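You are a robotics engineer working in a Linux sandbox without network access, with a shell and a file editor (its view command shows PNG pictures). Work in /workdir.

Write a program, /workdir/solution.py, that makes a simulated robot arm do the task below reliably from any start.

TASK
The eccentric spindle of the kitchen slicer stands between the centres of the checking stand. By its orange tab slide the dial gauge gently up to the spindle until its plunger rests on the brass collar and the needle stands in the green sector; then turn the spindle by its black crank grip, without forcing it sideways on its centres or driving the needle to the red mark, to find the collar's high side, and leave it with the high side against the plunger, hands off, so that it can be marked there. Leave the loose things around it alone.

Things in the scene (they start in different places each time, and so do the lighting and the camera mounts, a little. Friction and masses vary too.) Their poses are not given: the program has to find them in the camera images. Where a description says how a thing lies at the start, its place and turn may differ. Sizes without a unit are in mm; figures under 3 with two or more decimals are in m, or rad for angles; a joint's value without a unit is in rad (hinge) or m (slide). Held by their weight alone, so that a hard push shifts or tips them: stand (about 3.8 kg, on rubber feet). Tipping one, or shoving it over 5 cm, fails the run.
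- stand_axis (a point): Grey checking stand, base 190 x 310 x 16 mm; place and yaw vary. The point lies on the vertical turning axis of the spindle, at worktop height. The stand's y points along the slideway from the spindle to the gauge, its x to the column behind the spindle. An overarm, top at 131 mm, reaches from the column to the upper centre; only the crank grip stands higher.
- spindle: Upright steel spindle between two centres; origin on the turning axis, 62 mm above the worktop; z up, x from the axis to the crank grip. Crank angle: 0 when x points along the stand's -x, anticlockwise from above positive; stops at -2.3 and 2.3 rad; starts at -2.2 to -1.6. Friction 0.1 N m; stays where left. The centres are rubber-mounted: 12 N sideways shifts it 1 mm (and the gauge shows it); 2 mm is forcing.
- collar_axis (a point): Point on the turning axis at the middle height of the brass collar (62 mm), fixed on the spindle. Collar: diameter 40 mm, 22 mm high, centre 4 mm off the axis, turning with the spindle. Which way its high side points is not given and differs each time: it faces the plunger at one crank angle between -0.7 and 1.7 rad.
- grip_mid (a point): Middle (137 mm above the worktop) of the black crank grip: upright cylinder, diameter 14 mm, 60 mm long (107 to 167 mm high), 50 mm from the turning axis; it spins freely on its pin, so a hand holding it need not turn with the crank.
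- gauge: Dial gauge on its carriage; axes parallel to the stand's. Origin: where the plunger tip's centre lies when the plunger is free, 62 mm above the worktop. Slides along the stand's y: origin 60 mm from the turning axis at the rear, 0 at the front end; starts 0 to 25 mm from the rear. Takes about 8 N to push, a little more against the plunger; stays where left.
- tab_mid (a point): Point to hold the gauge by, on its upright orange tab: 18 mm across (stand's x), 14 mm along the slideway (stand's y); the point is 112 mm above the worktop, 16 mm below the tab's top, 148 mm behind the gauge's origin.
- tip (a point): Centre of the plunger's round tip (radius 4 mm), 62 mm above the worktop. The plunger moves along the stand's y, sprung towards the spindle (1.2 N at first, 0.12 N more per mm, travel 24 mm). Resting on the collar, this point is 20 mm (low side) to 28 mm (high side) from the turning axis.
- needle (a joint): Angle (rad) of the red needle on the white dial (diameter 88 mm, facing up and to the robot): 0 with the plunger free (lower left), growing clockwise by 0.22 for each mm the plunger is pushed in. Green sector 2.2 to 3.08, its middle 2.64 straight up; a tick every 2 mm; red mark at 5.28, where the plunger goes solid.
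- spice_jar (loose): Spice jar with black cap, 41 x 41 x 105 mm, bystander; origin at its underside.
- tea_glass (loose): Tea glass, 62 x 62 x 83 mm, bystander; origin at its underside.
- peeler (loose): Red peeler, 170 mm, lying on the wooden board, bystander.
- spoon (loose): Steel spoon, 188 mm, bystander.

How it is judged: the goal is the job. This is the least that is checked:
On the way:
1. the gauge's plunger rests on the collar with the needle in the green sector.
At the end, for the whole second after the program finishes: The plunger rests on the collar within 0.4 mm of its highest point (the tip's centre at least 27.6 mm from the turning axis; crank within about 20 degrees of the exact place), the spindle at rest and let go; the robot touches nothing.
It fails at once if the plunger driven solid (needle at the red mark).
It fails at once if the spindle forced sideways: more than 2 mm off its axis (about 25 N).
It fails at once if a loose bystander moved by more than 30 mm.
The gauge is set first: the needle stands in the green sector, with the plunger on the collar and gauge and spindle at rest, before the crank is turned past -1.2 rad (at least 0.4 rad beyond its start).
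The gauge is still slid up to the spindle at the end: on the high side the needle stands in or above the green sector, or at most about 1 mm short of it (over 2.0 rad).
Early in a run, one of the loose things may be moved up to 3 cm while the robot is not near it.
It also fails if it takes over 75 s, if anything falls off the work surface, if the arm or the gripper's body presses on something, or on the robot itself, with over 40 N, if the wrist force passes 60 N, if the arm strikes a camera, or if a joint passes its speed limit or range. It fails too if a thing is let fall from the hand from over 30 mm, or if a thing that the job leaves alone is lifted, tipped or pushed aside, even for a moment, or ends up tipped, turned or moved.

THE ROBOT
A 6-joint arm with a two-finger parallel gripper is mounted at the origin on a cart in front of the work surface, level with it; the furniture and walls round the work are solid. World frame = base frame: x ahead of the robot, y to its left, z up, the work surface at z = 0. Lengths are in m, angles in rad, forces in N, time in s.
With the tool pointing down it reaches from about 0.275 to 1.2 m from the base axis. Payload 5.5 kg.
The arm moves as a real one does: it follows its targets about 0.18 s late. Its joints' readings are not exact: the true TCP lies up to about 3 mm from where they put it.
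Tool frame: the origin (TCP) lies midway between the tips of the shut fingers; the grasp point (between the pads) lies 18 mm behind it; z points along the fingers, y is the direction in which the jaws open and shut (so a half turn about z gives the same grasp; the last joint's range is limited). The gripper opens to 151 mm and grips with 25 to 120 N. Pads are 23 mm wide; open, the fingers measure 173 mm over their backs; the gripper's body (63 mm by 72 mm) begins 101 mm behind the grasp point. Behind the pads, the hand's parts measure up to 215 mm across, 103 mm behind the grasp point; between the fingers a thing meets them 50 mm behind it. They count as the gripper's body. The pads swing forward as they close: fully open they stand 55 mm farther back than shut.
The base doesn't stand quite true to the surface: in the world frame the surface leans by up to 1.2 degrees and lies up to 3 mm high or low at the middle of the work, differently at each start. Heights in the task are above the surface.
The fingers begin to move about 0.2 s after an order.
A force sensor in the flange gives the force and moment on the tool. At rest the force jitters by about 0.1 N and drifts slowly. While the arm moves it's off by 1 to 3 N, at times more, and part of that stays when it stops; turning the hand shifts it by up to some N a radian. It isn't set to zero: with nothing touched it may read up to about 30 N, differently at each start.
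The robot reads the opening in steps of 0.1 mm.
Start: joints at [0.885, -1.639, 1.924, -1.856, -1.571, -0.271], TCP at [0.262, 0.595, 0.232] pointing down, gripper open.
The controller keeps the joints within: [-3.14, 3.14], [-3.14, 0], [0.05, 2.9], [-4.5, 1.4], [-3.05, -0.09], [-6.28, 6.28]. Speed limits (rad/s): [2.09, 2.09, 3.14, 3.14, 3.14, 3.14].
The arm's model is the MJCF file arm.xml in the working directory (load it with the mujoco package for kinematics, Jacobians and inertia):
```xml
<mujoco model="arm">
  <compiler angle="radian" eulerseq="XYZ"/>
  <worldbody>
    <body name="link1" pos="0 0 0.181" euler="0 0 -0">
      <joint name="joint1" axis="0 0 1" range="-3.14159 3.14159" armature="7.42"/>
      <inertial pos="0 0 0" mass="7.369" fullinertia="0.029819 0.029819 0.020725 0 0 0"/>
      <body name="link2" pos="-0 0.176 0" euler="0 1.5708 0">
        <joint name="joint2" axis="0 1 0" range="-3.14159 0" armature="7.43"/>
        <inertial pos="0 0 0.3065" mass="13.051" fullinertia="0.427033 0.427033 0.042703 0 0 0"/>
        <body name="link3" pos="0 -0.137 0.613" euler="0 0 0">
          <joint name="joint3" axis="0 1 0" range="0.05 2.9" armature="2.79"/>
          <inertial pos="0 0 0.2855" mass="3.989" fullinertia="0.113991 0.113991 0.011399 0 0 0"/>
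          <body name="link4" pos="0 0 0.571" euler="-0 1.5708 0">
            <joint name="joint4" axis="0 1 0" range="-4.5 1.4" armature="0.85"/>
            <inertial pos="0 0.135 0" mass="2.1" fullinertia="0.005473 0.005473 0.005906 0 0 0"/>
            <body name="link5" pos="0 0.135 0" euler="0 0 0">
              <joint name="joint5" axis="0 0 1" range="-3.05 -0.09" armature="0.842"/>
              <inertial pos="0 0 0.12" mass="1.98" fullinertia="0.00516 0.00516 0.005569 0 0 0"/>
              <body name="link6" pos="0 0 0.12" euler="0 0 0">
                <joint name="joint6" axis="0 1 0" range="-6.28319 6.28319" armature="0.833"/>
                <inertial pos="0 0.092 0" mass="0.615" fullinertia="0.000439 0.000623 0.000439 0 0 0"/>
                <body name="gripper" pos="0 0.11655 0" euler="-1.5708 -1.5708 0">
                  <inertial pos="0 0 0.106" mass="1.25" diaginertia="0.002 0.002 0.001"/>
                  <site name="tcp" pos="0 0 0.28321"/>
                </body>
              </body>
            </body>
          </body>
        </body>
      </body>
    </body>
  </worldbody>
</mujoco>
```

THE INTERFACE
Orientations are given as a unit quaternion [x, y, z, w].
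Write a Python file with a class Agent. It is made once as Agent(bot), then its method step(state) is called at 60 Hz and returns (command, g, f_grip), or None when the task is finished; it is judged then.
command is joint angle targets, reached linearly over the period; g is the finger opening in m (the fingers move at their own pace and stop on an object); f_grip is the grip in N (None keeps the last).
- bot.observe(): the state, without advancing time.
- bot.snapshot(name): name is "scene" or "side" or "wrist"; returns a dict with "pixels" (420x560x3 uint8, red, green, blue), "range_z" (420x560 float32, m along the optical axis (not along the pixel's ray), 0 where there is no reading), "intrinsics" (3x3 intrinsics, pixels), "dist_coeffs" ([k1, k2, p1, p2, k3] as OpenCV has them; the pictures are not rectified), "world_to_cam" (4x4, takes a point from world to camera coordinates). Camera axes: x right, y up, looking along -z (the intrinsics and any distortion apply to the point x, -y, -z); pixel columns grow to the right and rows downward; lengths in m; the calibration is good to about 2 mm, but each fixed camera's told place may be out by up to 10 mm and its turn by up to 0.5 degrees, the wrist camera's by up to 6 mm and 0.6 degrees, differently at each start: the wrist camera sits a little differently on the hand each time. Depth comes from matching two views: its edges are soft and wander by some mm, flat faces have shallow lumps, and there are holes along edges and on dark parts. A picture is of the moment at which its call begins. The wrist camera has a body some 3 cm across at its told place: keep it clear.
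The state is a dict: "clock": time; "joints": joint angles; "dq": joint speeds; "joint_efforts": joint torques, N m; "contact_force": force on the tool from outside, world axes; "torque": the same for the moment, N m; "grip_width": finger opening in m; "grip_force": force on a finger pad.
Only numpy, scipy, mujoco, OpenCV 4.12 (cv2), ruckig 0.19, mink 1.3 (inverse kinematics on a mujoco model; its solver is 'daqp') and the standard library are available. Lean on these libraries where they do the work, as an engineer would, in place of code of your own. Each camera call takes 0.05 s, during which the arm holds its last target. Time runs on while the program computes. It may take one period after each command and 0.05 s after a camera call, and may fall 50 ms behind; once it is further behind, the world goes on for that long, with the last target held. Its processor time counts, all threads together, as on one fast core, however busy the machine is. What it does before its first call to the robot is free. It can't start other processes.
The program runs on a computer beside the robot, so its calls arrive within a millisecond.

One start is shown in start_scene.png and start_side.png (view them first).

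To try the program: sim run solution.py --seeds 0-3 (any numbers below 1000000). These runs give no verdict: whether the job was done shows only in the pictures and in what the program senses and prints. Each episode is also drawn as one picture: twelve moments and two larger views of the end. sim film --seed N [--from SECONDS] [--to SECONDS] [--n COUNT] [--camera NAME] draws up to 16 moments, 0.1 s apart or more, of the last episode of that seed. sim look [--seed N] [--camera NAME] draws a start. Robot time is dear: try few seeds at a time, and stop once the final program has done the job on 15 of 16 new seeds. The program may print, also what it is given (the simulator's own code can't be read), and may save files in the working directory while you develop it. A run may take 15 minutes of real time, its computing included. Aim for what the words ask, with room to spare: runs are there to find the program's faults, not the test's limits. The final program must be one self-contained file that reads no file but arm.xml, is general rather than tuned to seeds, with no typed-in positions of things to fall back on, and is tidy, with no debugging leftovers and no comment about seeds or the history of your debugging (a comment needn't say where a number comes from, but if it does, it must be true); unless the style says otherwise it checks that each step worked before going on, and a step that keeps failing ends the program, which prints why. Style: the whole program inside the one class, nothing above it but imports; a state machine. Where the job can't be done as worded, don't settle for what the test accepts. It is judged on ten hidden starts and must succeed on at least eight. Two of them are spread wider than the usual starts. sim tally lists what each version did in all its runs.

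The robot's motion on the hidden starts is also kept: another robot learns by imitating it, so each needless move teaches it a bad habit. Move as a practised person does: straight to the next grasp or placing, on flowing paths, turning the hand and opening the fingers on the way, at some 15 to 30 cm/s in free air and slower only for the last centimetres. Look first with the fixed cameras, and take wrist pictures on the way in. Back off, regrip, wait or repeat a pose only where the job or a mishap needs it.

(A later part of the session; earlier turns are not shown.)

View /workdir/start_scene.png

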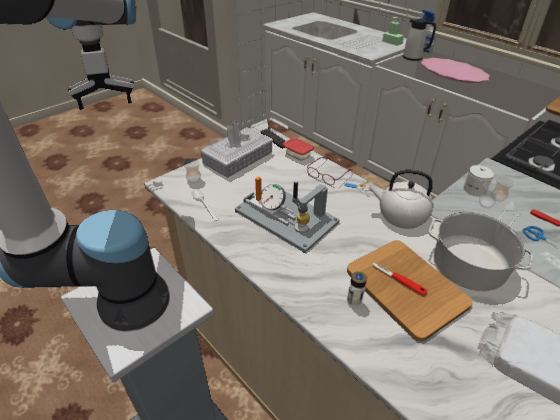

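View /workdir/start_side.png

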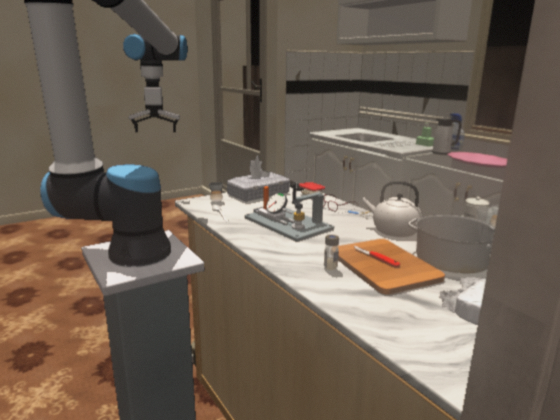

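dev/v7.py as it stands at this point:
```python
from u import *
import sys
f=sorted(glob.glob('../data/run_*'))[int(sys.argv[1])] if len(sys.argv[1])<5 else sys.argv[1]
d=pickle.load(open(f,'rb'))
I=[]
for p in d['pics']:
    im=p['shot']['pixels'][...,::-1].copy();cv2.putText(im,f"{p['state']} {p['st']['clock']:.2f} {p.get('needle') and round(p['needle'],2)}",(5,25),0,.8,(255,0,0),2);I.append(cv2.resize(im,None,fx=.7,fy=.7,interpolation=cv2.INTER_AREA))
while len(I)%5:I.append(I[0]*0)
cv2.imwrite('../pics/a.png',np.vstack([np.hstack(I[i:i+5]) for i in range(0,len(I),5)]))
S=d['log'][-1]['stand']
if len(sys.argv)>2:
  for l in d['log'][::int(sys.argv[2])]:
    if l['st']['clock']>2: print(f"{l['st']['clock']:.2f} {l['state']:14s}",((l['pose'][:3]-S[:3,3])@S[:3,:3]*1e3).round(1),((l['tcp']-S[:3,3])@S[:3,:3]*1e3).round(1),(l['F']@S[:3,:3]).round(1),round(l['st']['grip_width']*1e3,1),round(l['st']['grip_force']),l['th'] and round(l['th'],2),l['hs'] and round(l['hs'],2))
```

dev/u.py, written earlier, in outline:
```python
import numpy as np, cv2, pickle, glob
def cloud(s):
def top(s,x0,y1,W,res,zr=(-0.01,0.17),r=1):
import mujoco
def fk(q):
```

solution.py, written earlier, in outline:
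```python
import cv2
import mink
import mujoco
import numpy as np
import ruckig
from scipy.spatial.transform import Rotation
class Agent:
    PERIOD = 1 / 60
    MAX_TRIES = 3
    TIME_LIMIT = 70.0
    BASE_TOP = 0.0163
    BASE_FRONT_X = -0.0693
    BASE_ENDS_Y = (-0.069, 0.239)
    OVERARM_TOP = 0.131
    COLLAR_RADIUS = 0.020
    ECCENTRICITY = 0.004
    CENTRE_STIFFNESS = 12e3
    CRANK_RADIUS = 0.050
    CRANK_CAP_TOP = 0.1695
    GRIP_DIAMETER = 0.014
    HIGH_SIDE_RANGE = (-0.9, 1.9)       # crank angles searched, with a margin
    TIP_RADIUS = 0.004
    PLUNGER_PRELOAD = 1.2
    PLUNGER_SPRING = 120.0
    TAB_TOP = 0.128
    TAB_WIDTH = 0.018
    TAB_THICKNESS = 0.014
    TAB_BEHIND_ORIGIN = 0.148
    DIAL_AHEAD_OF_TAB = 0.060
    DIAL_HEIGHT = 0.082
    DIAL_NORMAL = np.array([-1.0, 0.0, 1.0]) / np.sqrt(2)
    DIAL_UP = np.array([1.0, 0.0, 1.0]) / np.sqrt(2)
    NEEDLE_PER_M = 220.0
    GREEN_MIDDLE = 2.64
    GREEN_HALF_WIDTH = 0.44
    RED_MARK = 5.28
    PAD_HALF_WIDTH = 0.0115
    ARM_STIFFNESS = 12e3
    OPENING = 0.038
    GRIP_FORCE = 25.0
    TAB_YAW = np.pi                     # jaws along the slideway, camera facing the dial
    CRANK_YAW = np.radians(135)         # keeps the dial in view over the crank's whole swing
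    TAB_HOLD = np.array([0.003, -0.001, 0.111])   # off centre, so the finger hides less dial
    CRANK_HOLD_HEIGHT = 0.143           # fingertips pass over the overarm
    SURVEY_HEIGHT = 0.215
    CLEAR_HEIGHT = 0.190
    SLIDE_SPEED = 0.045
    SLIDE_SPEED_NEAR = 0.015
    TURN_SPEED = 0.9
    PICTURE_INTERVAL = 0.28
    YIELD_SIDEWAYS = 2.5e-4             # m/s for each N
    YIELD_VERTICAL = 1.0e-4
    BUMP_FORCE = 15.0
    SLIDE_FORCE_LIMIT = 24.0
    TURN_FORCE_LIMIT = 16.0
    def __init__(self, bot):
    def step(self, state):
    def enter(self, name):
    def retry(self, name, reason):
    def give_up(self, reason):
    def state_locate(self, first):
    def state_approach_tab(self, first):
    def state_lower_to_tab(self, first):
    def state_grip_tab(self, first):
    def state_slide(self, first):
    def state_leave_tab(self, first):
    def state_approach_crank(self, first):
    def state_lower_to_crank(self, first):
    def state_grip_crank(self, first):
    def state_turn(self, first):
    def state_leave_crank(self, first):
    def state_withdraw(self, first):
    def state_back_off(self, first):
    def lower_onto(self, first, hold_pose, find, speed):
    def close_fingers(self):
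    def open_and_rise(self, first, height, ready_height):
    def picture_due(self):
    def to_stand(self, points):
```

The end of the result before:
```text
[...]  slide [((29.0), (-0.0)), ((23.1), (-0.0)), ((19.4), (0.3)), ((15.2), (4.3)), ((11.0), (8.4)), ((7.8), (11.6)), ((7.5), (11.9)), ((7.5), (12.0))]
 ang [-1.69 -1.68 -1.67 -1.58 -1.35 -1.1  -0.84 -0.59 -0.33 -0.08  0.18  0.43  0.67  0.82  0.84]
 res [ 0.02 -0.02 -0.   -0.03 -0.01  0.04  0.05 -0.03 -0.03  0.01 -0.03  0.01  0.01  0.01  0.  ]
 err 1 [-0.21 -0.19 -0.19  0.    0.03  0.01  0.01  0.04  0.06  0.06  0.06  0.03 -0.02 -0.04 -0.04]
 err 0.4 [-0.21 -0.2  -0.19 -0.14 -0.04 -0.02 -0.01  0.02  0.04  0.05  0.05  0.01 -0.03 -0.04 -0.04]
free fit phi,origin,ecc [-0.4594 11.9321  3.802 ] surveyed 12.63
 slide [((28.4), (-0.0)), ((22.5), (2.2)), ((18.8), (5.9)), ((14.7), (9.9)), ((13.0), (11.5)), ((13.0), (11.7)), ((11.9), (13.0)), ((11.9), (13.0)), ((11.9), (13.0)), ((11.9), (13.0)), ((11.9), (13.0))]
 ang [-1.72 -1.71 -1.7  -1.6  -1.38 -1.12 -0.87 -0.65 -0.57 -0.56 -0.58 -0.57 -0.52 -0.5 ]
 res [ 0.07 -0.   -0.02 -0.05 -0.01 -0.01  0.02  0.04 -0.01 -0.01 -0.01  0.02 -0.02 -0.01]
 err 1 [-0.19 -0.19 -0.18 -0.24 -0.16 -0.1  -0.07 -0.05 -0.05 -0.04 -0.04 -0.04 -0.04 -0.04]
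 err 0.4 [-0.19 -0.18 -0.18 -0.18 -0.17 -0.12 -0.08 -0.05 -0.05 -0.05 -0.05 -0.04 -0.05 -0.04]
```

```bash
cd /workdir/dev; python v7.py ../data/run_1799216736333462339.pkl 4 | head -45; cp ../pics/a.png ../pics/b.png;  python v7.py ../data/run_1799216747532761385.pkl 4 | head -50; python - <<'E'
from u import *
I=[]
for f in ('../data/run_1799216736333462339.pkl','../data/run_1799216747532761385.pkl'):
    d=pickle.load(open(f,'rb'))
    for p in d['pics'][:6]: print(p['state'],p['st']['clock'],p['stand'] is not None and p['stand'][:3,3],p['tab_y'],p['shift'])
    I.append(np.hstack([p['shot']['pixels'][...,::-1] for p in d['pics'][1:4]]))
cv2.imwrite('../pics/a.png',np.vstack(I))
E
```

View /workdir/pics/a.png

```text
2.05 approach_tab   [-31.8 234.6 209.9] [-74.5 257.7 211.5] [ 4.2 -4.9  0.7] 38.0 0 None None
2.12 approach_tab   [-20.1 228.6 209.5] [-58.8 249.5 210.9] [ 3.7 -6.   0.6] 38.0 0 None None
2.18 approach_tab   [-10.8 223.8 209.1] [-44.3 241.9 210.4] [ 3.6 -6.  -0.4] 38.0 0 None None
2.30 approach_tab   [  0.  218.1 208.7] [-23.3 230.8 209.7] [ 3.5 -6.4  0.3] 38.0 0 None None
2.37 approach_tab   [  4.  215.9 208.6] [-15.  226.3 209.3] [ 2.5 -5.4  0.5] 38.0 0 None None
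2.43 lower_to_tab   [  7.1 214.  208.6] [ -7.6 222.4 209. ] [-0.1 -0.1  0.1] 38.0 0 None None
2.50 lower_to_tab   [  9.4 212.4 208.3] [ -1.7 219.1 208.8] [0.6 0.4 0.5] 38.0 0 None None
2.57 lower_to_tab   [ 10.9 211.4 207.1] [  2.9 216.5 208.6] [-0.3 -0.2  0.6] 38.0 0 None None
2.63 lower_to_tab   [ 11.4 211.1 204.6] [  6.3 214.4 208.3] [-0.2 -0.3  0.6] 38.0 0 None None
2.75 lower_to_tab   [ 11.7 211.1 196.2] [  9.7 212.3 206.2] [ 0.1 -0.2  0.7] 38.0 0 None None
2.82 lower_to_tab   [ 12.2 211.1 189.2] [ 10.7 211.8 204.2] [-0.2 -0.1  1.4] 38.0 0 None None
2.88 lower_to_tab   [ 12.3 211.1 180.6] [ 11.5 211.5 199.9] [-0.2 -0.1  1.5] 38.0 0 None None
2.95 lower_to_tab   [ 12.3 211.2 171. ] [ 11.9 211.4 193.7] [-0.2 -0.4  1.2] 38.0 0 None None
3.02 lower_to_tab   [ 12.3 211.2 161.1] [ 12.2 211.3 186.1] [-0.3 -0.7  1.3] 38.0 0 None None
3.08 lower_to_tab   [ 12.4 211.3 151.1] [ 12.4 211.3 177.6] [-0.  -0.2  0.4] 38.0 0 None None
3.15 lower_to_tab   [ 12.4 211.4 141.5] [ 12.5 211.4 168.4] [ 0.3 -0.5  0.3] 38.0 0 None None
3.22 lower_to_tab   [ 12.5 211.4 132.8] [ 12.5 211.4 158.9] [ 0.2 -0.4  0.7] 38.0 0 None None
3.28 lower_to_tab   [ 12.5 211.4 125.6] [ 12.5 211.4 149.4] [ 0.2 -0.4  0.4] 38.0 0 None None
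3.35 lower_to_tab   [ 12.5 211.5 120. ] [ 12.5 211.4 140.5] [-0.1 -0.5  0.1] 38.0 0 None None
3.42 lower_to_tab   [ 12.5 211.5 116.1] [ 12.5 211.4 132.6] [-0.6 -0.6  0.4] 38.0 0 None None
3.48 lower_to_tab   [ 12.5 211.5 113.8] [ 12.5 211.5 126.1] [-0.3 -0.6  0.1] 38.0 0 None None
3.55 lower_to_tab   [ 12.5 211.5 112.9] [ 12.4 211.4 120.9] [-0.6 -0.2  0.2] 38.0 0 None None
3.62 lower_to_tab   [ 12.5 211.5 112.7] [ 12.4 211.4 117.3] [-1.  -0.1 -0.1] 38.0 0 None None
3.68 grip_tab       [ 12.5 211.5 112.6] [ 12.4 211.4 115.1] [0. 0. 0.] 38.0 0 None None
3.75 grip_tab       [ 12.5 211.5 112.6] [ 12.4 211.5 113.9] [0. 0. 0.] 38.0 0 None None
3.82 grip_tab       [ 12.5 211.5 112.6] [ 12.5 211.5 113.2] [0. 0. 0.] 38.0 0 None None
3.88 grip_tab       [ 12.5 211.5 112.6] [ 12.5 211.5 112.9] [0. 0. 0.] 38.0 0 None None
3.95 back_off       [ 12.5 211.5 112.7] [ 12.8 210.3 112.9] [ -2.1 -12.7  11.1] 29.6 18 None None
4.02 back_off       [ 13.  209.8 113.1] [ 13.9 209.6 113.7] [  0.1 -23.8  24.4] 18.9 14 None None
4.08 back_off       [ 13.  209.8 113.1] [ 14.4 210.2 114.3] [  1.2 -10.8  19.2] 12.0 24 None None
4.15 back_off       [ 13.  209.8 113.1] [ 14.4 210.2 114.3] [ 1.8 -5.7 15.4] 12.0 24 None None
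4.22 back_off       [ 13.  209.8 113.9] [ 13.8 210.1 113.9] [2. 2. 1.] 18.4 0 None None
4.28 back_off       [ 13.  209.8 116.1] [ 13.1 210.  113.3] [ 1.2  5.1 -4. ] 29.0 0 None None
4.35 back_off       [ 13.  209.8 120.8] [ 12.9 209.9 113.8] [ 1.1  5.5 -4.5] 37.6 0 None None
4.42 back_off       [ 12.9 209.7 128.1] [ 12.9 209.8 115.5] [ 1.5  5.7 -4.9] 37.9 0 None None
4.48 back_off       [ 12.9 209.7 137.5] [ 12.8 209.7 119. ] [ 1.8  6.3 -5.7] 38.0 0 None None
4.55 back_off       [ 12.9 209.6 148.1] [ 12.8 209.7 124.5] [ 1.1  6.1 -5.1] 38.0 0 None None
4.62 back_off       [ 12.8 209.5 159.1] [ 12.8 209.6 132. ] [ 0.9  6.1 -5.3] 38.0 0 None None
4.68 back_off       [ 12.8 209.5 169.4] [ 12.9 209.6 141. ] [ 1.2  6.1 -5.3] 38.0 0 None None
4.75 back_off       [ 12.8 209.4 178.4] [ 13.  209.6 150.9] [ 1.2  6.  -4.4] 38.0 0 None None
4.82 back_off       [ 12.7 209.4 185. ] [ 13.  209.6 160.9] [ 0.7  6.  -3.6] 38.0 0 None None
4.88 back_off       [ 12.7 209.3 189. ] [ 13.1 209.6 170.1] [ 1.   5.8 -3.9] 38.0 0 None None
4.95 back_off       [ 12.7 209.3 190.8] [ 13.1 209.6 177.8] [ 1.2  5.4 -3.6] 38.0 0 None None
5.02 back_off       [ 12.7 209.3 191.2] [ 13.1 209.6 183.5] [ 1.2  6.  -2.9] 38.0 0 None None
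5.08 approach_tab   [ 12.7 209.3 191.3] [ 13.  209.5 187.1] [ 1.   5.9 -3.3] 38.0 0 None None
2.05 approach_tab   [ -7.7 230.3 216.1] [-43.2 265.1 217.2] [  4.5 -10.6  -0.9] 38.0 0 None None
2.12 approach_tab   [  2.5 220.7 215.8] [-30.2 252.7 216.8] [  4.4 -11.1  -1.2] 38.0 0 None None
2.18 approach_tab   [ 10.8 212.9 215.6] [-17.9 241.  216.4] [  4.2 -11.3  -1.1] 38.0 0 None None
2.25 approach_tab   [ 17.2 206.9 215.4] [ -6.9 230.5 216.1] [  3.8 -11.7  -1.5] 38.0 0 None None
2.37 approach_tab   [ 24.2 200.2 215.2] [  7.9 216.2 215.7] [  4.1 -12.2  -1.5] 38.0 0 None None
2.43 lower_to_tab   [ 26.8 197.5 215.2] [ 13.9 210.3 215.5] [-0.1 -0.  -0.1] 38.0 0 None None
2.50 lower_to_tab   [ 28.7 195.5 214.9] [ 19.1 205.3 215.4] [0.2 0.5 0.2] 38.0 0 None None
2.57 lower_to_tab   [ 29.9 194.2 213.7] [ 23.  201.3 215.2] [ 0.1  0.4 -0.2] 38.0 0 None None
2.63 lower_to_tab   [ 30.4 193.7 211.2] [ 25.9 198.4 214.9] [0.2 0.5 0.2] 38.0 0 None None
2.70 lower_to_tab   [ 30.4 193.6 207.1] [ 28.  196.3 214. ] [0.3 0.5 0.3] 38.0 0 None None
2.82 lower_to_tab   [ 30.5 194.  195.8] [ 29.7 194.5 210.6] [-0.1  0.5  0.7] 38.0 0 None None
2.88 lower_to_tab   [ 30.4 194.  187.2] [ 30.3 194.2 206.6] [-0.3  0.7  0.8] 38.0 0 None None
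2.95 lower_to_tab   [ 30.4 194.  177.6] [ 30.5 194.1 200.4] [0.4 1.  0.6] 38.0 0 None None
3.02 lower_to_tab   [ 30.4 194.  167.7] [ 30.6 194.1 192.8] [0.5 0.6 0.7] 38.0 0 None None
3.08 lower_to_tab   [ 30.4 194.  157.7] [ 30.7 194.1 184.3] [-0.3  0.9 -0. ] 38.0 0 None None
3.15 lower_to_tab   [ 30.4 194.  147.7] [ 30.7 194.1 175. ] [-0.3  0.3  0.4] 38.0 0 None None
3.22 lower_to_tab   [ 30.4 194.  138.3] [ 30.7 194.1 165.4] [0.5 0.7 0.7] 38.0 0 None None
3.28 lower_to_tab   [ 30.4 194.  129.9] [ 30.7 194.  155.7] [-0.6  0.7  0.7] 38.0 0 None None
3.35 lower_to_tab   [ 30.4 194.  123. ] [ 30.7 194.  146.2] [-0.4  0.7  0.5] 38.0 0 None None
3.42 lower_to_tab   [ 30.4 194.  117.8] [ 30.6 194.  137.5] [-0.7  0.8 -0.5] 38.0 0 None None
3.48 lower_to_tab   [ 30.4 194.  114.2] [ 30.5 194.  129.8] [-0.8  0.4 -0.8] 38.0 0 None None
3.55 lower_to_tab   [ 30.4 194.  112.3] [ 30.5 194.  123.6] [-0.3  0.5 -0.8] 38.0 0 None None
3.62 lower_to_tab   [ 30.4 194.  111.5] [ 30.4 193.9 118.8] [-0.6  0.7 -0.7] 38.0 0 None None
3.68 lower_to_tab   [ 30.4 194.  111.4] [ 30.3 193.9 115.5] [-0.3  1.  -0.8] 38.0 0 None None
3.75 grip_tab       [ 30.4 194.  111.4] [ 30.3 193.9 113.5] [0. 0. 0.] 38.0 0 None None
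3.82 grip_tab       [ 30.4 194.  111.4] [ 30.3 193.9 112.5] [0. 0. 0.] 38.0 0 None None
3.88 grip_tab       [ 30.4 194.  111.4] [ 30.4 194.  111.9] [0. 0. 0.] 38.0 0 None None
3.95 grip_tab       [ 30.4 194.  111.4] [ 30.4 194.  111.7] [0. 0. 0.] 36.5 0 None None
4.02 grip_tab       [ 30.4 194.  111.4] [ 30.4 194.  111.5] [0.2 0.1 0.1] 26.3 0 None None
4.08 grip_tab       [ 30.4 194.  111.4] [ 30.4 194.  111.5] [0.1 0.1 0.2] 15.7 0 None None
4.15 grip_tab       [ 30.4 194.  111.4] [ 30.4 194.  111.4] [0.1 0.  0.2] 9.6 0 None None
4.22 grip_tab       [ 30.4 194.  111.4] [ 30.4 194.  111.4] [0.1 0.  0.4] 6.2 0 None None
4.28 grip_tab       [ 30.4 194.  111.4] [ 30.4 194.  111.4] [0.1 0.1 0.3] 2.9 0 None None
4.35 grip_tab       [ 30.4 194.  111.4] [ 30.4 194.  111.4] [-0.   0.1  0.2] 0.1 0 None None
4.42 grip_tab       [ 30.4 194.  111.4] [ 30.4 194.  111.4] [0.1 0.1 0.4] 0.0 0 None None
4.48 grip_tab       [ 30.4 194.  111.4] [ 30.4 194.  111.4] [0.  0.1 0.3] 0.0 0 None None
4.55 grip_tab       [ 30.4 194.  111.4] [ 30.4 194.  111.4] [0.1 0.  0.3] 0.0 0 None None
4.62 grip_tab       [ 30.4 194.  111.4] [ 30.4 194.  111.4] [0.  0.1 0.4] 0.0 0 None None
4.68 grip_tab       [ 30.4 194.  111.4] [ 30.4 194.  111.4] [-0.1  0.2  0.3] 0.0 0 None None
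4.75 grip_tab       [ 30.4 194.  111.4] [ 30.4 194.  111.4] [0.  0.1 0.4] 0.0 0 None None
4.82 grip_tab       [ 30.4 194.  111.4] [ 30.4 194.  111.4] [0.  0.1 0.2] 0.0 0 None None
4.88 grip_tab       [ 30.4 194.  111.4] [ 30.4 194.  111.4] [0.  0.  0.2] 0.0 0 None None
4.95 grip_tab       [ 30.4 194.  111.4] [ 30.4 194.  111.4] [0.  0.2 0.4] 0.0 0 None None
5.02 grip_tab       [ 30.4 194.  111.4] [ 30.4 194.  111.4] [0.2 0.1 0.4] 0.0 0 None None
5.08 grip_tab       [ 30.4 194.  111.4] [ 30.4 194.  111.4] [ 0.1 -0.   0.3] 0.0 0 None None
5.15 grip_tab       [ 30.4 194.  111.4] [ 30.4 194.  111.4] [-0.1  0.1  0.4] 0.0 0 None None
5.22 back_off       [ 30.4 194.  111.4] [ 30.4 194.  111.4] [0.  0.  0.5] 0.0 0 None None
5.28 back_off       [ 30.4 194.  111.4] [ 30.4 194.  111.4] [0.1 0.1 0.3] 0.0 0 None None
5.35 back_off       [ 30.4 194.  111.4] [ 30.4 194.  111.4] [0.1 0.  0.3] 0.0 0 None None
5.42 back_off       [ 30.4 194.  111.5] [ 30.4 194.  111.4] [0.2 0.  0.3] 0.0 0 None None
locate 0.0 False None [0. 0. 0.]
approach_tab 2.2333 [0.4634 0.0003 0.    ] 0.20629736023820777 [0. 0. 0.]
lower_to_tab 2.6833 [ 0.4664 -0.0023  0.005 ] 0.20629736023820777 [0.0002 0.0026 0.    ]
approach_tab 5.4333 [ 0.4665 -0.0031  0.0045] 0.20689223464401119 [0.0002 0.0026 0.    ]
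lower_to_tab 5.7667 [ 0.4565 -0.0019  0.0043] 0.20689223464401119 [0.0001 0.0025 0.    ]
slide 8.3833 [ 0.4565 -0.0024  0.0044] 0.17683714398496703 [0.0001 0.0025 0.    ]
locate 0.0 False None [0. 0. 0.]
approach_tab 2.2667 [ 0.4677 -0.0335  0.    ] 0.1968584523113865 [0. 0. 0.]
lower_to_tab 2.7 [ 0.465  -0.0346 -0.0023] 0.1968584523113865 [-0.0042 -0.0003  0.    ]
approach_tab 6.7167 [ 0.4649 -0.0352 -0.0023] 0.19777876819527596 [-0.0042 -0.0003  0.    ]
lower_to_tab 7.3667 [ 0.4396 -0.0234 -0.0021] 0.19777876819527596 [-0.0043 -0.0003  0.    ]
slide 9.7 [ 0.4399 -0.0236 -0.0021] 0.17672827710721523 [-0.0043 -0.0003  0.    ]
Traceback (most recent call last):
  File "/workdir/dev/v7.py", line 13, in <module>
    if l['st']['clock']>2: print(f"{l['st']['clock']:.2f} {l['state']:14s}",((l['pose'][:3]-S[:3,3])@S[:3,:3]*1e3).round(1),((l['tcp']-S[:3,3])@S[:3,:3]*1e3).round(1),(l['F']@S[:3,:3]).round(1),round(l['st']['grip_width']*1e3,1),round(l['st']['grip_force']),l['th'] and round(l['th'],2),l['hs'] and round(l['hs'],2))
                           ~~~~~^^^^^^^^^^^^^^^^^^^^^^^^^^^^^^^^^^^^^^^^^^^^^^^^^^^^^^^^^^^^^^^^^^^^^^^^^^^^^^^^^^^^^^^^^^^^^^^^^^^^^^^^^^^^^^^^^^^^^^^^^^^^^^^^^^^^^^^^^^^^^^^^^^^^^^^^^^^^^^^^^^^^^^^^^^^^^^^^^^^^^^^^^^^^^^^^^^^^^^^^^^^^^^^^^^^^^^^^^^^^^^^^^^^^^^^^^^^^^^^^^^^^^^^^^^^^^^^^^^^^^^^^^^^^^^^^^^^^^^^^^^^^
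BrokenPipeError: [Errno 32] Broken pipe
Traceback (most recent call last):
  File "/workdir/dev/v7.py", line 13, in <module>
    if l['st']['clock']>2: print(f"{l['st']['clock']:.2f} {l['state']:14s}",((l['pose'][:3]-S[:3,3])@S[:3,:3]*1e3).round(1),((l['tcp']-S[:3,3])@S[:3,:3]*1e3).round(1),(l['F']@S[:3,:3]).round(1),round(l['st']['grip_width']*1e3,1),round(l['st']['grip_force']),l['th'] and round(l['th'],2),l['hs'] and round(l['hs'],2))
                           ~~~~~^^^^^^^^^^^^^^^^^^^^^^^^^^^^^^^^^^^^^^^^^^^^^^^^^^^^^^^^^^^^^^^^^^^^^^^^^^^^^^^^^^^^^^^^^^^^^^^^^^^^^^^^^^^^^^^^^^^^^^^^^^^^^^^^^^^^^^^^^^^^^^^^^^^^^^^^^^^^^^^^^^^^^^^^^^^^^^^^^^^^^^^^^^^^^^^^^^^^^^^^^^^^^^^^^^^^^^^^^^^^^^^^^^^^^^^^^^^^^^^^^^^^^^^^^^^^^^^^^^^^^^^^^^^^^^^^^^^^^^^^^^^^
BrokenPipeError: [Errno 32] Broken pipe
```

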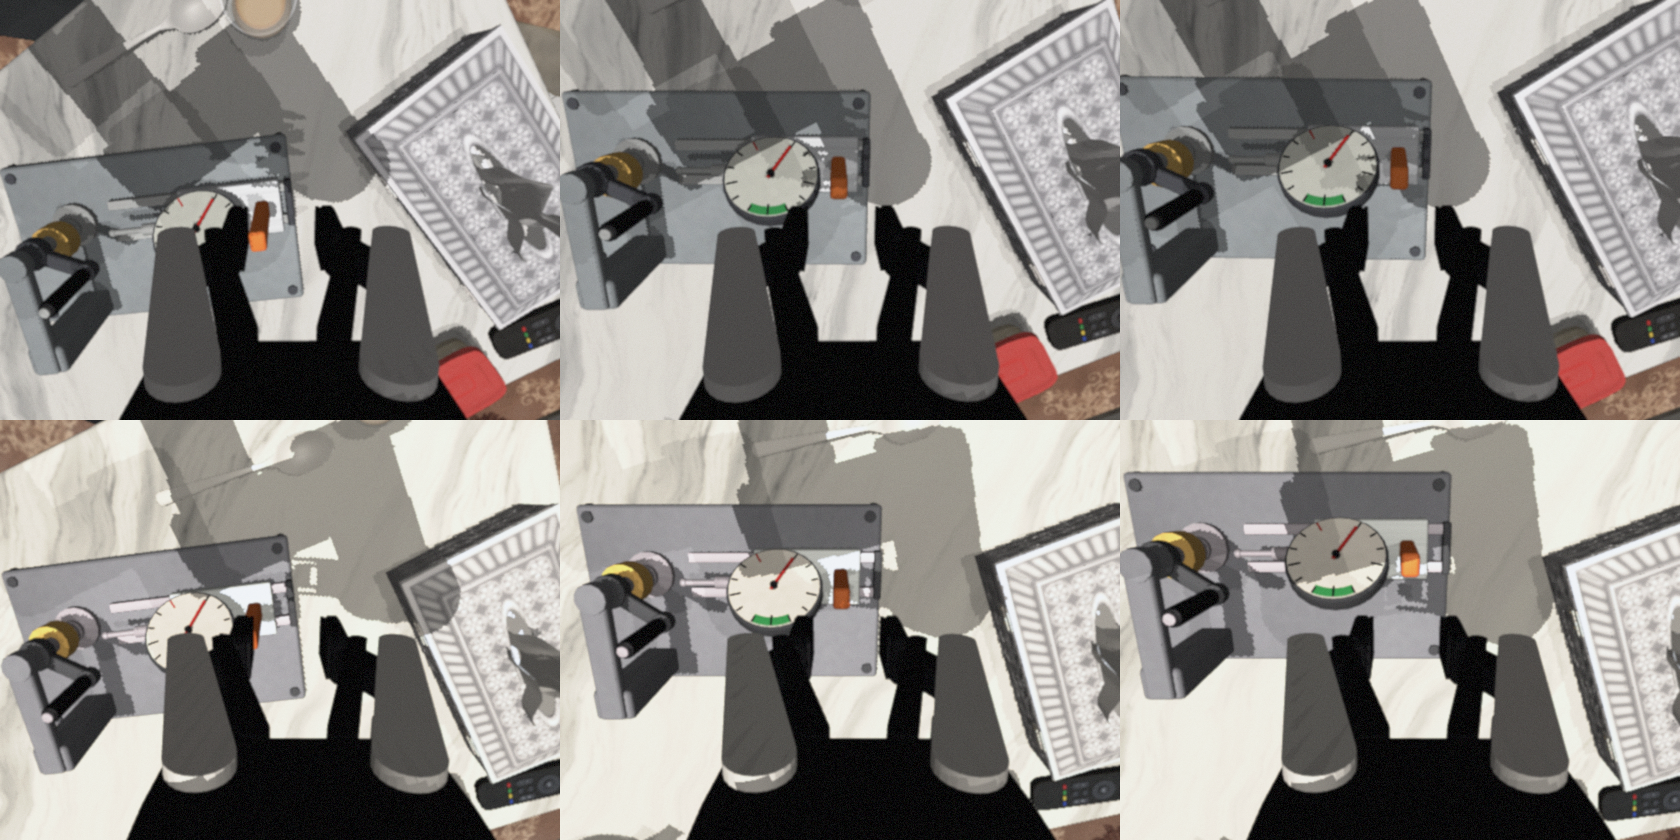

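```bash
cd /workdir; sim film --seed 5 --from 2.5 --to 4.0 --n 16 --camera wrist; sim film --seed 7 --from 2.5 --to 4.0 --n 16 --camera wrist; cd dev; python - <<'E'
from u import *
for f in sorted(glob.glob('../data/run_*')):
    d=pickle.load(open(f,'rb'));print(f)
    last=None
    for l in d['log']:
        if l['stand'] is not None and (last is None or abs(l['stand']-last).max()>0):
            last=l['stand'];print('   ',round(l['st']['clock'],2),l['state'],(last[:3,3]*1e3).round(1),np.degrees(np.arctan2(last[1,0],last[0,0])).round(2))
E
```

```text
picture: /workdir/pics/part_0_5.png
picture: /workdir/pics/part_1_7.png
../data/run_1799216352328623824.pkl
    0.0 approach_tab [571.  -24.1   0. ] 9.86
    2.23 back_off [581.7 -22.5  -0.6] 7.44
    2.75 lower_to_tab [582.2 -22.3  -0.5] 7.62
    8.42 approach_crank [582.5 -23.1  -0.6] 7.53
    9.87 lower_to_crank [584.3 -24.4  -0.6] 7.57
../data/run_1799216503782999318.pkl
    0.0 approach_tab [502.9 -92.4   0. ] 22.76
    2.37 approach_tab [494.3 -95.5   3.4] 21.15
    2.72 lower_to_tab [ 516.6 -106.4    2.8] 20.83
    6.9 approach_crank [ 516.9 -106.2    2.2] 21.04
    8.4 lower_to_crank [ 516.7 -107.3    1.5] 21.19
../data/run_1799216506331192328.pkl
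    0.0 approach_tab [ 529.  -152.1    0. ] -23.26
    2.82 approach_tab [ 547.8 -163.8    5.3] -24.64
    3.48 lower_to_tab [ 548.7 -164.2    4.8] -24.83
    7.97 approach_crank [ 548.9 -163.7    4. ] -24.53
    9.53 lower_to_crank [ 547.2 -164.3    3.4] -24.44
../data/run_1799216508683940347.pkl
    0.0 approach_tab [525.7 -72.2   0. ] -1.35
    2.4 approach_tab [535.5 -73.1  -0.2] -2.41
    2.98 lower_to_tab [553.3 -82.   -0.9] -2.5
    7.28 approach_crank [553.2 -82.5  -1.2] -2.37
    8.7 lower_to_crank [552.4 -83.5  -1.8] -2.23
../data/run_1799216719977470109.pkl
    0.0 approach_tab [ 462.5 -172.4    0. ] -11.43
    2.7 approach_tab [ 455.7 -181.5    8.9] -13.4
    3.2 lower_to_tab [ 479.6 -184.5    8. ] -13.38
    7.22 approach_crank [ 479.6 -185.     7.8] -13.21
    8.52 lower_to_crank [ 478. -186.    7.] -13.46
../data/run_1799216736333462339.pkl
    0.0 approach_tab [463.4   0.3   0. ] -25.92
    2.23 approach_tab [466.4  -2.3   5. ] -26.55
    2.68 lower_to_tab [466.5  -3.1   4.5] -26.59
    5.43 approach_tab [456.5  -1.9   4.3] -27.3
    5.77 lower_to_tab [456.5  -2.4   4.4] -27.13
    10.37 approach_crank [455.5  -2.    4.3] -27.2
    11.88 lower_to_crank [453.   -3.4   4.5] -27.12
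../data/run_1799216747532761385.pkl
    0.0 approach_tab [467.7 -33.5   0. ] -15.39
    2.27 approach_tab [465.  -34.6  -2.3] -16.28
    2.7 lower_to_tab [464.9 -35.2  -2.3] -16.25
    6.72 approach_tab [439.6 -23.4  -2.1] -16.24
    7.37 lower_to_tab [439.9 -23.6  -2.1] -16.21
    11.95 approach_crank [439.  -23.7  -2.2] -16.24
    13.55 lower_to_crank [439.6 -24.9  -2.5] -16.18
../data/run_1799216756539011103.pkl
    0.0 approach_tab [453.4 -62.4   0. ] -0.7
    2.22 approach_tab [451.4 -56.1   3.3] -3.21
    2.7 lower_to_tab [451.9 -56.5   3.1] -3.15
    7.23 approach_crank [451.8 -56.8   3. ] -2.98
    8.57 lower_to_crank [453.1 -58.5   3.4] -3.02
../data/run_1799216868518077301.pkl
    0.0 approach_tab [588.8 -15.1   0. ] 18.61
    2.25 approach_tab [590.  -16.9   8.9] 16.8
    2.7 back_off [590.5 -17.2   8.3] 16.73
    3.07 approach_tab [590.5 -17.1   8.3] 16.96
    3.15 lower_to_tab [593.  -33.5   8.3] 16.84
    8.72 approach_tab [592.8 -33.4   7.7] 16.78
    8.8 lower_to_tab [592.6 -33.8   7.6] 16.79
    11.55 leave_tab [592.6 -33.1   7.5] 16.89
    11.83 approach_crank [592.2 -33.5   7.5] 16.69
    13.18 back_off [591.6 -34.6   6. ] 16.86
    13.45 lower_to_crank [591.6 -34.5   6. ] 16.86
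    18.5 lower_to_crank [591.2 -35.2   5.5] 16.9
```

View /workdir/pics/part_0_5.png

View /workdir/pics/part_1_7.png

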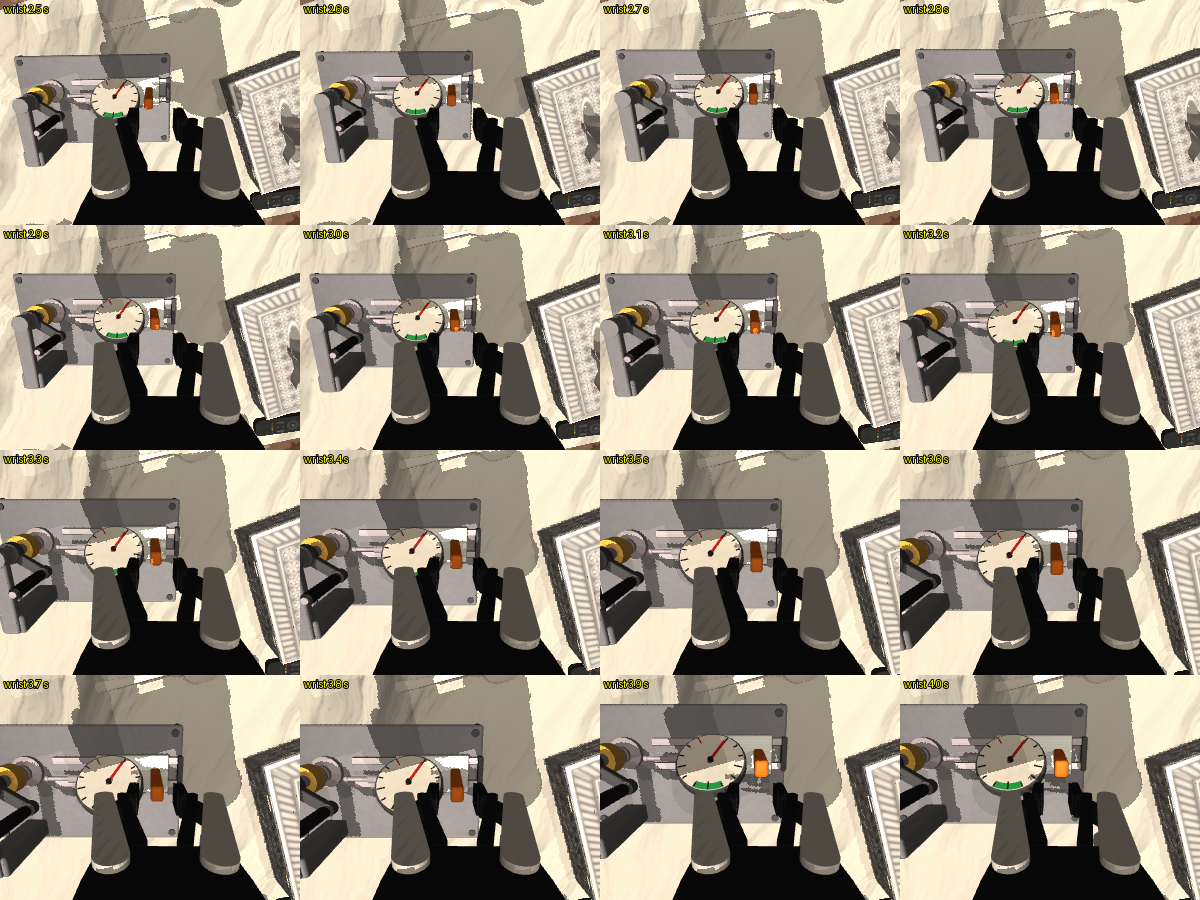

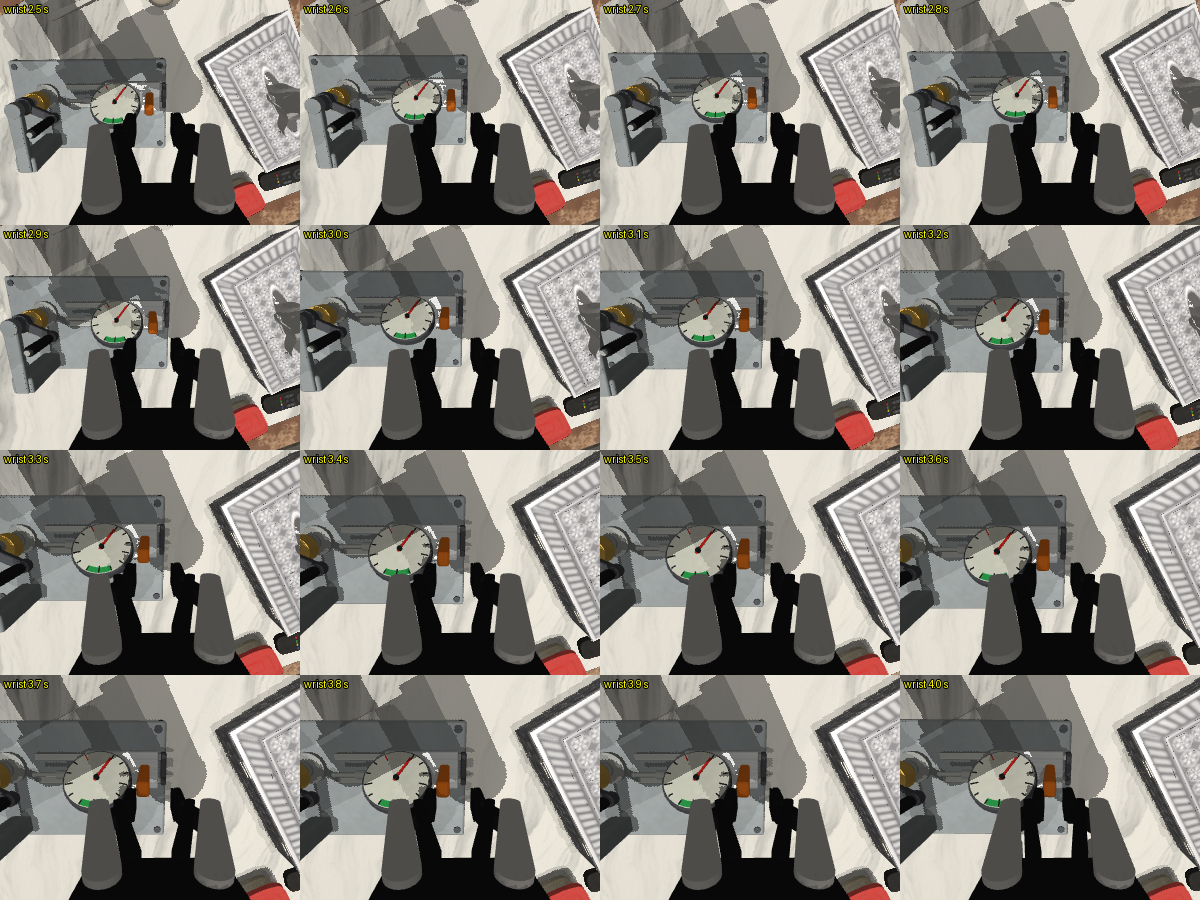

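```bash
cd /workdir; cat > dev/watch.py <<'E'
import sys; sys.path.insert(0,'/workdir')
import solution, numpy as np
class Agent(solution.Agent):
    ref=None; nxt=0
    def step(s,st):
        s.sense(st)
        if s.ref is None: s.q=st['joints'].copy()
        if s.now>=s.nxt:
            s.nxt=s.now+.15; s.stand=None
            S=s.find_stand(s.take_picture('scene'))
            if S is None: print('none',s.now); return None
            if s.ref is None: s.ref=S; print('stand',S[:2,3].round(3),np.degrees(np.arctan2(S[1,0],S[0,0])).round(),end=' ')
            d=S[:2,3]-s.ref[:2,3]
            if np.linalg.norm(d)>.006: print('JUMP',round(s.now,2),(d*1e3).round()); return None
        if s.now>7: print('no jump'); return None
        return s.q,.15,None
E
sim run dev/watch.py --seeds 2,3,8-21 | grep -E "stand|none"
```

```text
    stand [ 0.571 -0.024] 10.0 no jump
    stand [ 0.529 -0.152] -23.0 no jump
    stand [ 0.453 -0.062] -1.0 no jump
    stand [ 0.422 -0.152] -18.0 no jump
    stand [ 0.51  -0.026] -15.0 no jump
    stand [ 0.522 -0.088] -22.0 no jump
    stand [ 0.427 -0.133] -37.0 no jump
    stand [ 0.54  -0.044] 6.0 no jump
    stand [ 0.565 -0.103] 32.0 no jump
    stand [ 0.607 -0.125] -6.0 no jump
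    stand [0.522 0.016] -3.0 no jump
    stand [ 0.638 -0.141] 15.0 no jump
    stand [ 0.579 -0.163] -15.0 no jump
    stand [ 0.618 -0.051] -2.0 no jump
    stand [ 0.474 -0.196] -11.0 no jump
    stand [ 0.544 -0.089] -1.0 no jump
```

```bash
cd /workdir; sim run dev/watch.py --seeds 1,5,7 | grep -E "stand|none|seed"
```

```text
seed 1: ran (8.32 s)
    stand [ 0.503 -0.092] 23.0 no jump
seed 5: ran (8.32 s)
    stand [ 0.468 -0.033] -15.0 no jump
seed 7: ran (8.32 s)
    stand [0.463 0.   ] -26.0 no jump
seed 1 drawn, picture: /workdir/pics/film_36_1.png
seed 5 drawn, picture: /workdir/pics/film_36_5.png
seed 7 drawn, picture: /workdir/pics/film_36_7.png
```

```bash
cd /workdir; cat > dev/watch2.py <<'E'
import sys; sys.path.insert(0,'/workdir')
import solution, numpy as np
class Agent(solution.Agent):
    ref=None; nxt=0; down=False; hist=[]
    def step(s,st):
        s.sense(st)
        if s.now>=s.nxt:
            s.nxt=s.now+.12; s.stand=None
            S=s.find_stand(s.take_picture('scene'))
            if s.ref is None:
                s.ref=s.stand=S; s.ty=s.tab_y; s.move_to(s.hand_pose([0,s.ty,.215],np.pi),speed=.12)
            s.stand=s.ref; L=s.to_stand(s.tcp); s.hist.append((round(s.now,2),round(float(np.linalg.norm(L)),3)))
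            if S is None: print('none',s.now)
            else:
                d=S[:2,3]-s.ref[:2,3]
                if np.linalg.norm(d)>.006: print('JUMP',round(s.now,2),(d*1e3).round(),L.round(3),s.hist[::-3][:8]); return None
        if not s.strokes and not s.down: s.down=True; s.move_to(s.hand_pose([0,s.ty,.15],np.pi),speed=.04)
        if s.now>10: print('no jump'); return None
        s.advance_strokes()
        return s.joint_targets(),.038,None
E
sim run dev/watch2.py --seeds 0,1,5,7 | grep -vE "peaks|printed|drawn"
```

```text
seed 0: ran (4.55 s)
    JUMP 3.2 [  1. -18.] [-0.038  0.354  0.221] [(3.2, 0.419), (2.8, 0.461), (2.4, 0.504), (2.0, 0.548), (1.6, 0.593), (1.2, 0.638), (0.8, 0.683), (0.4, 0.723)]
seed 1: ran (3.88 s)
    JUMP 2.53 [ 23. -10.] [0.024 0.471 0.224] [(2.53, 0.522), (2.13, 0.566), (1.73, 0.611), (1.33, 0.656), (0.93, 0.702), (0.53, 0.746), (0.13, 0.764)]
seed 5: ran (5.22 s)
    JUMP 3.87 [-27.  12.] [-0.066  0.261  0.218] [(3.87, 0.347), (3.47, 0.381), (3.07, 0.418), (2.67, 0.457), (2.27, 0.498), (1.87, 0.54), (1.47, 0.582), (1.07, 0.626)]
seed 7: ran (4.42 s)
    JUMP 3.07 [-15. -11.] [-0.159  0.293  0.221] [(3.07, 0.4), (2.67, 0.436), (2.27, 0.474), (1.87, 0.514), (1.47, 0.555), (1.07, 0.597), (0.67, 0.639), (0.27, 0.668)]
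4 run
```

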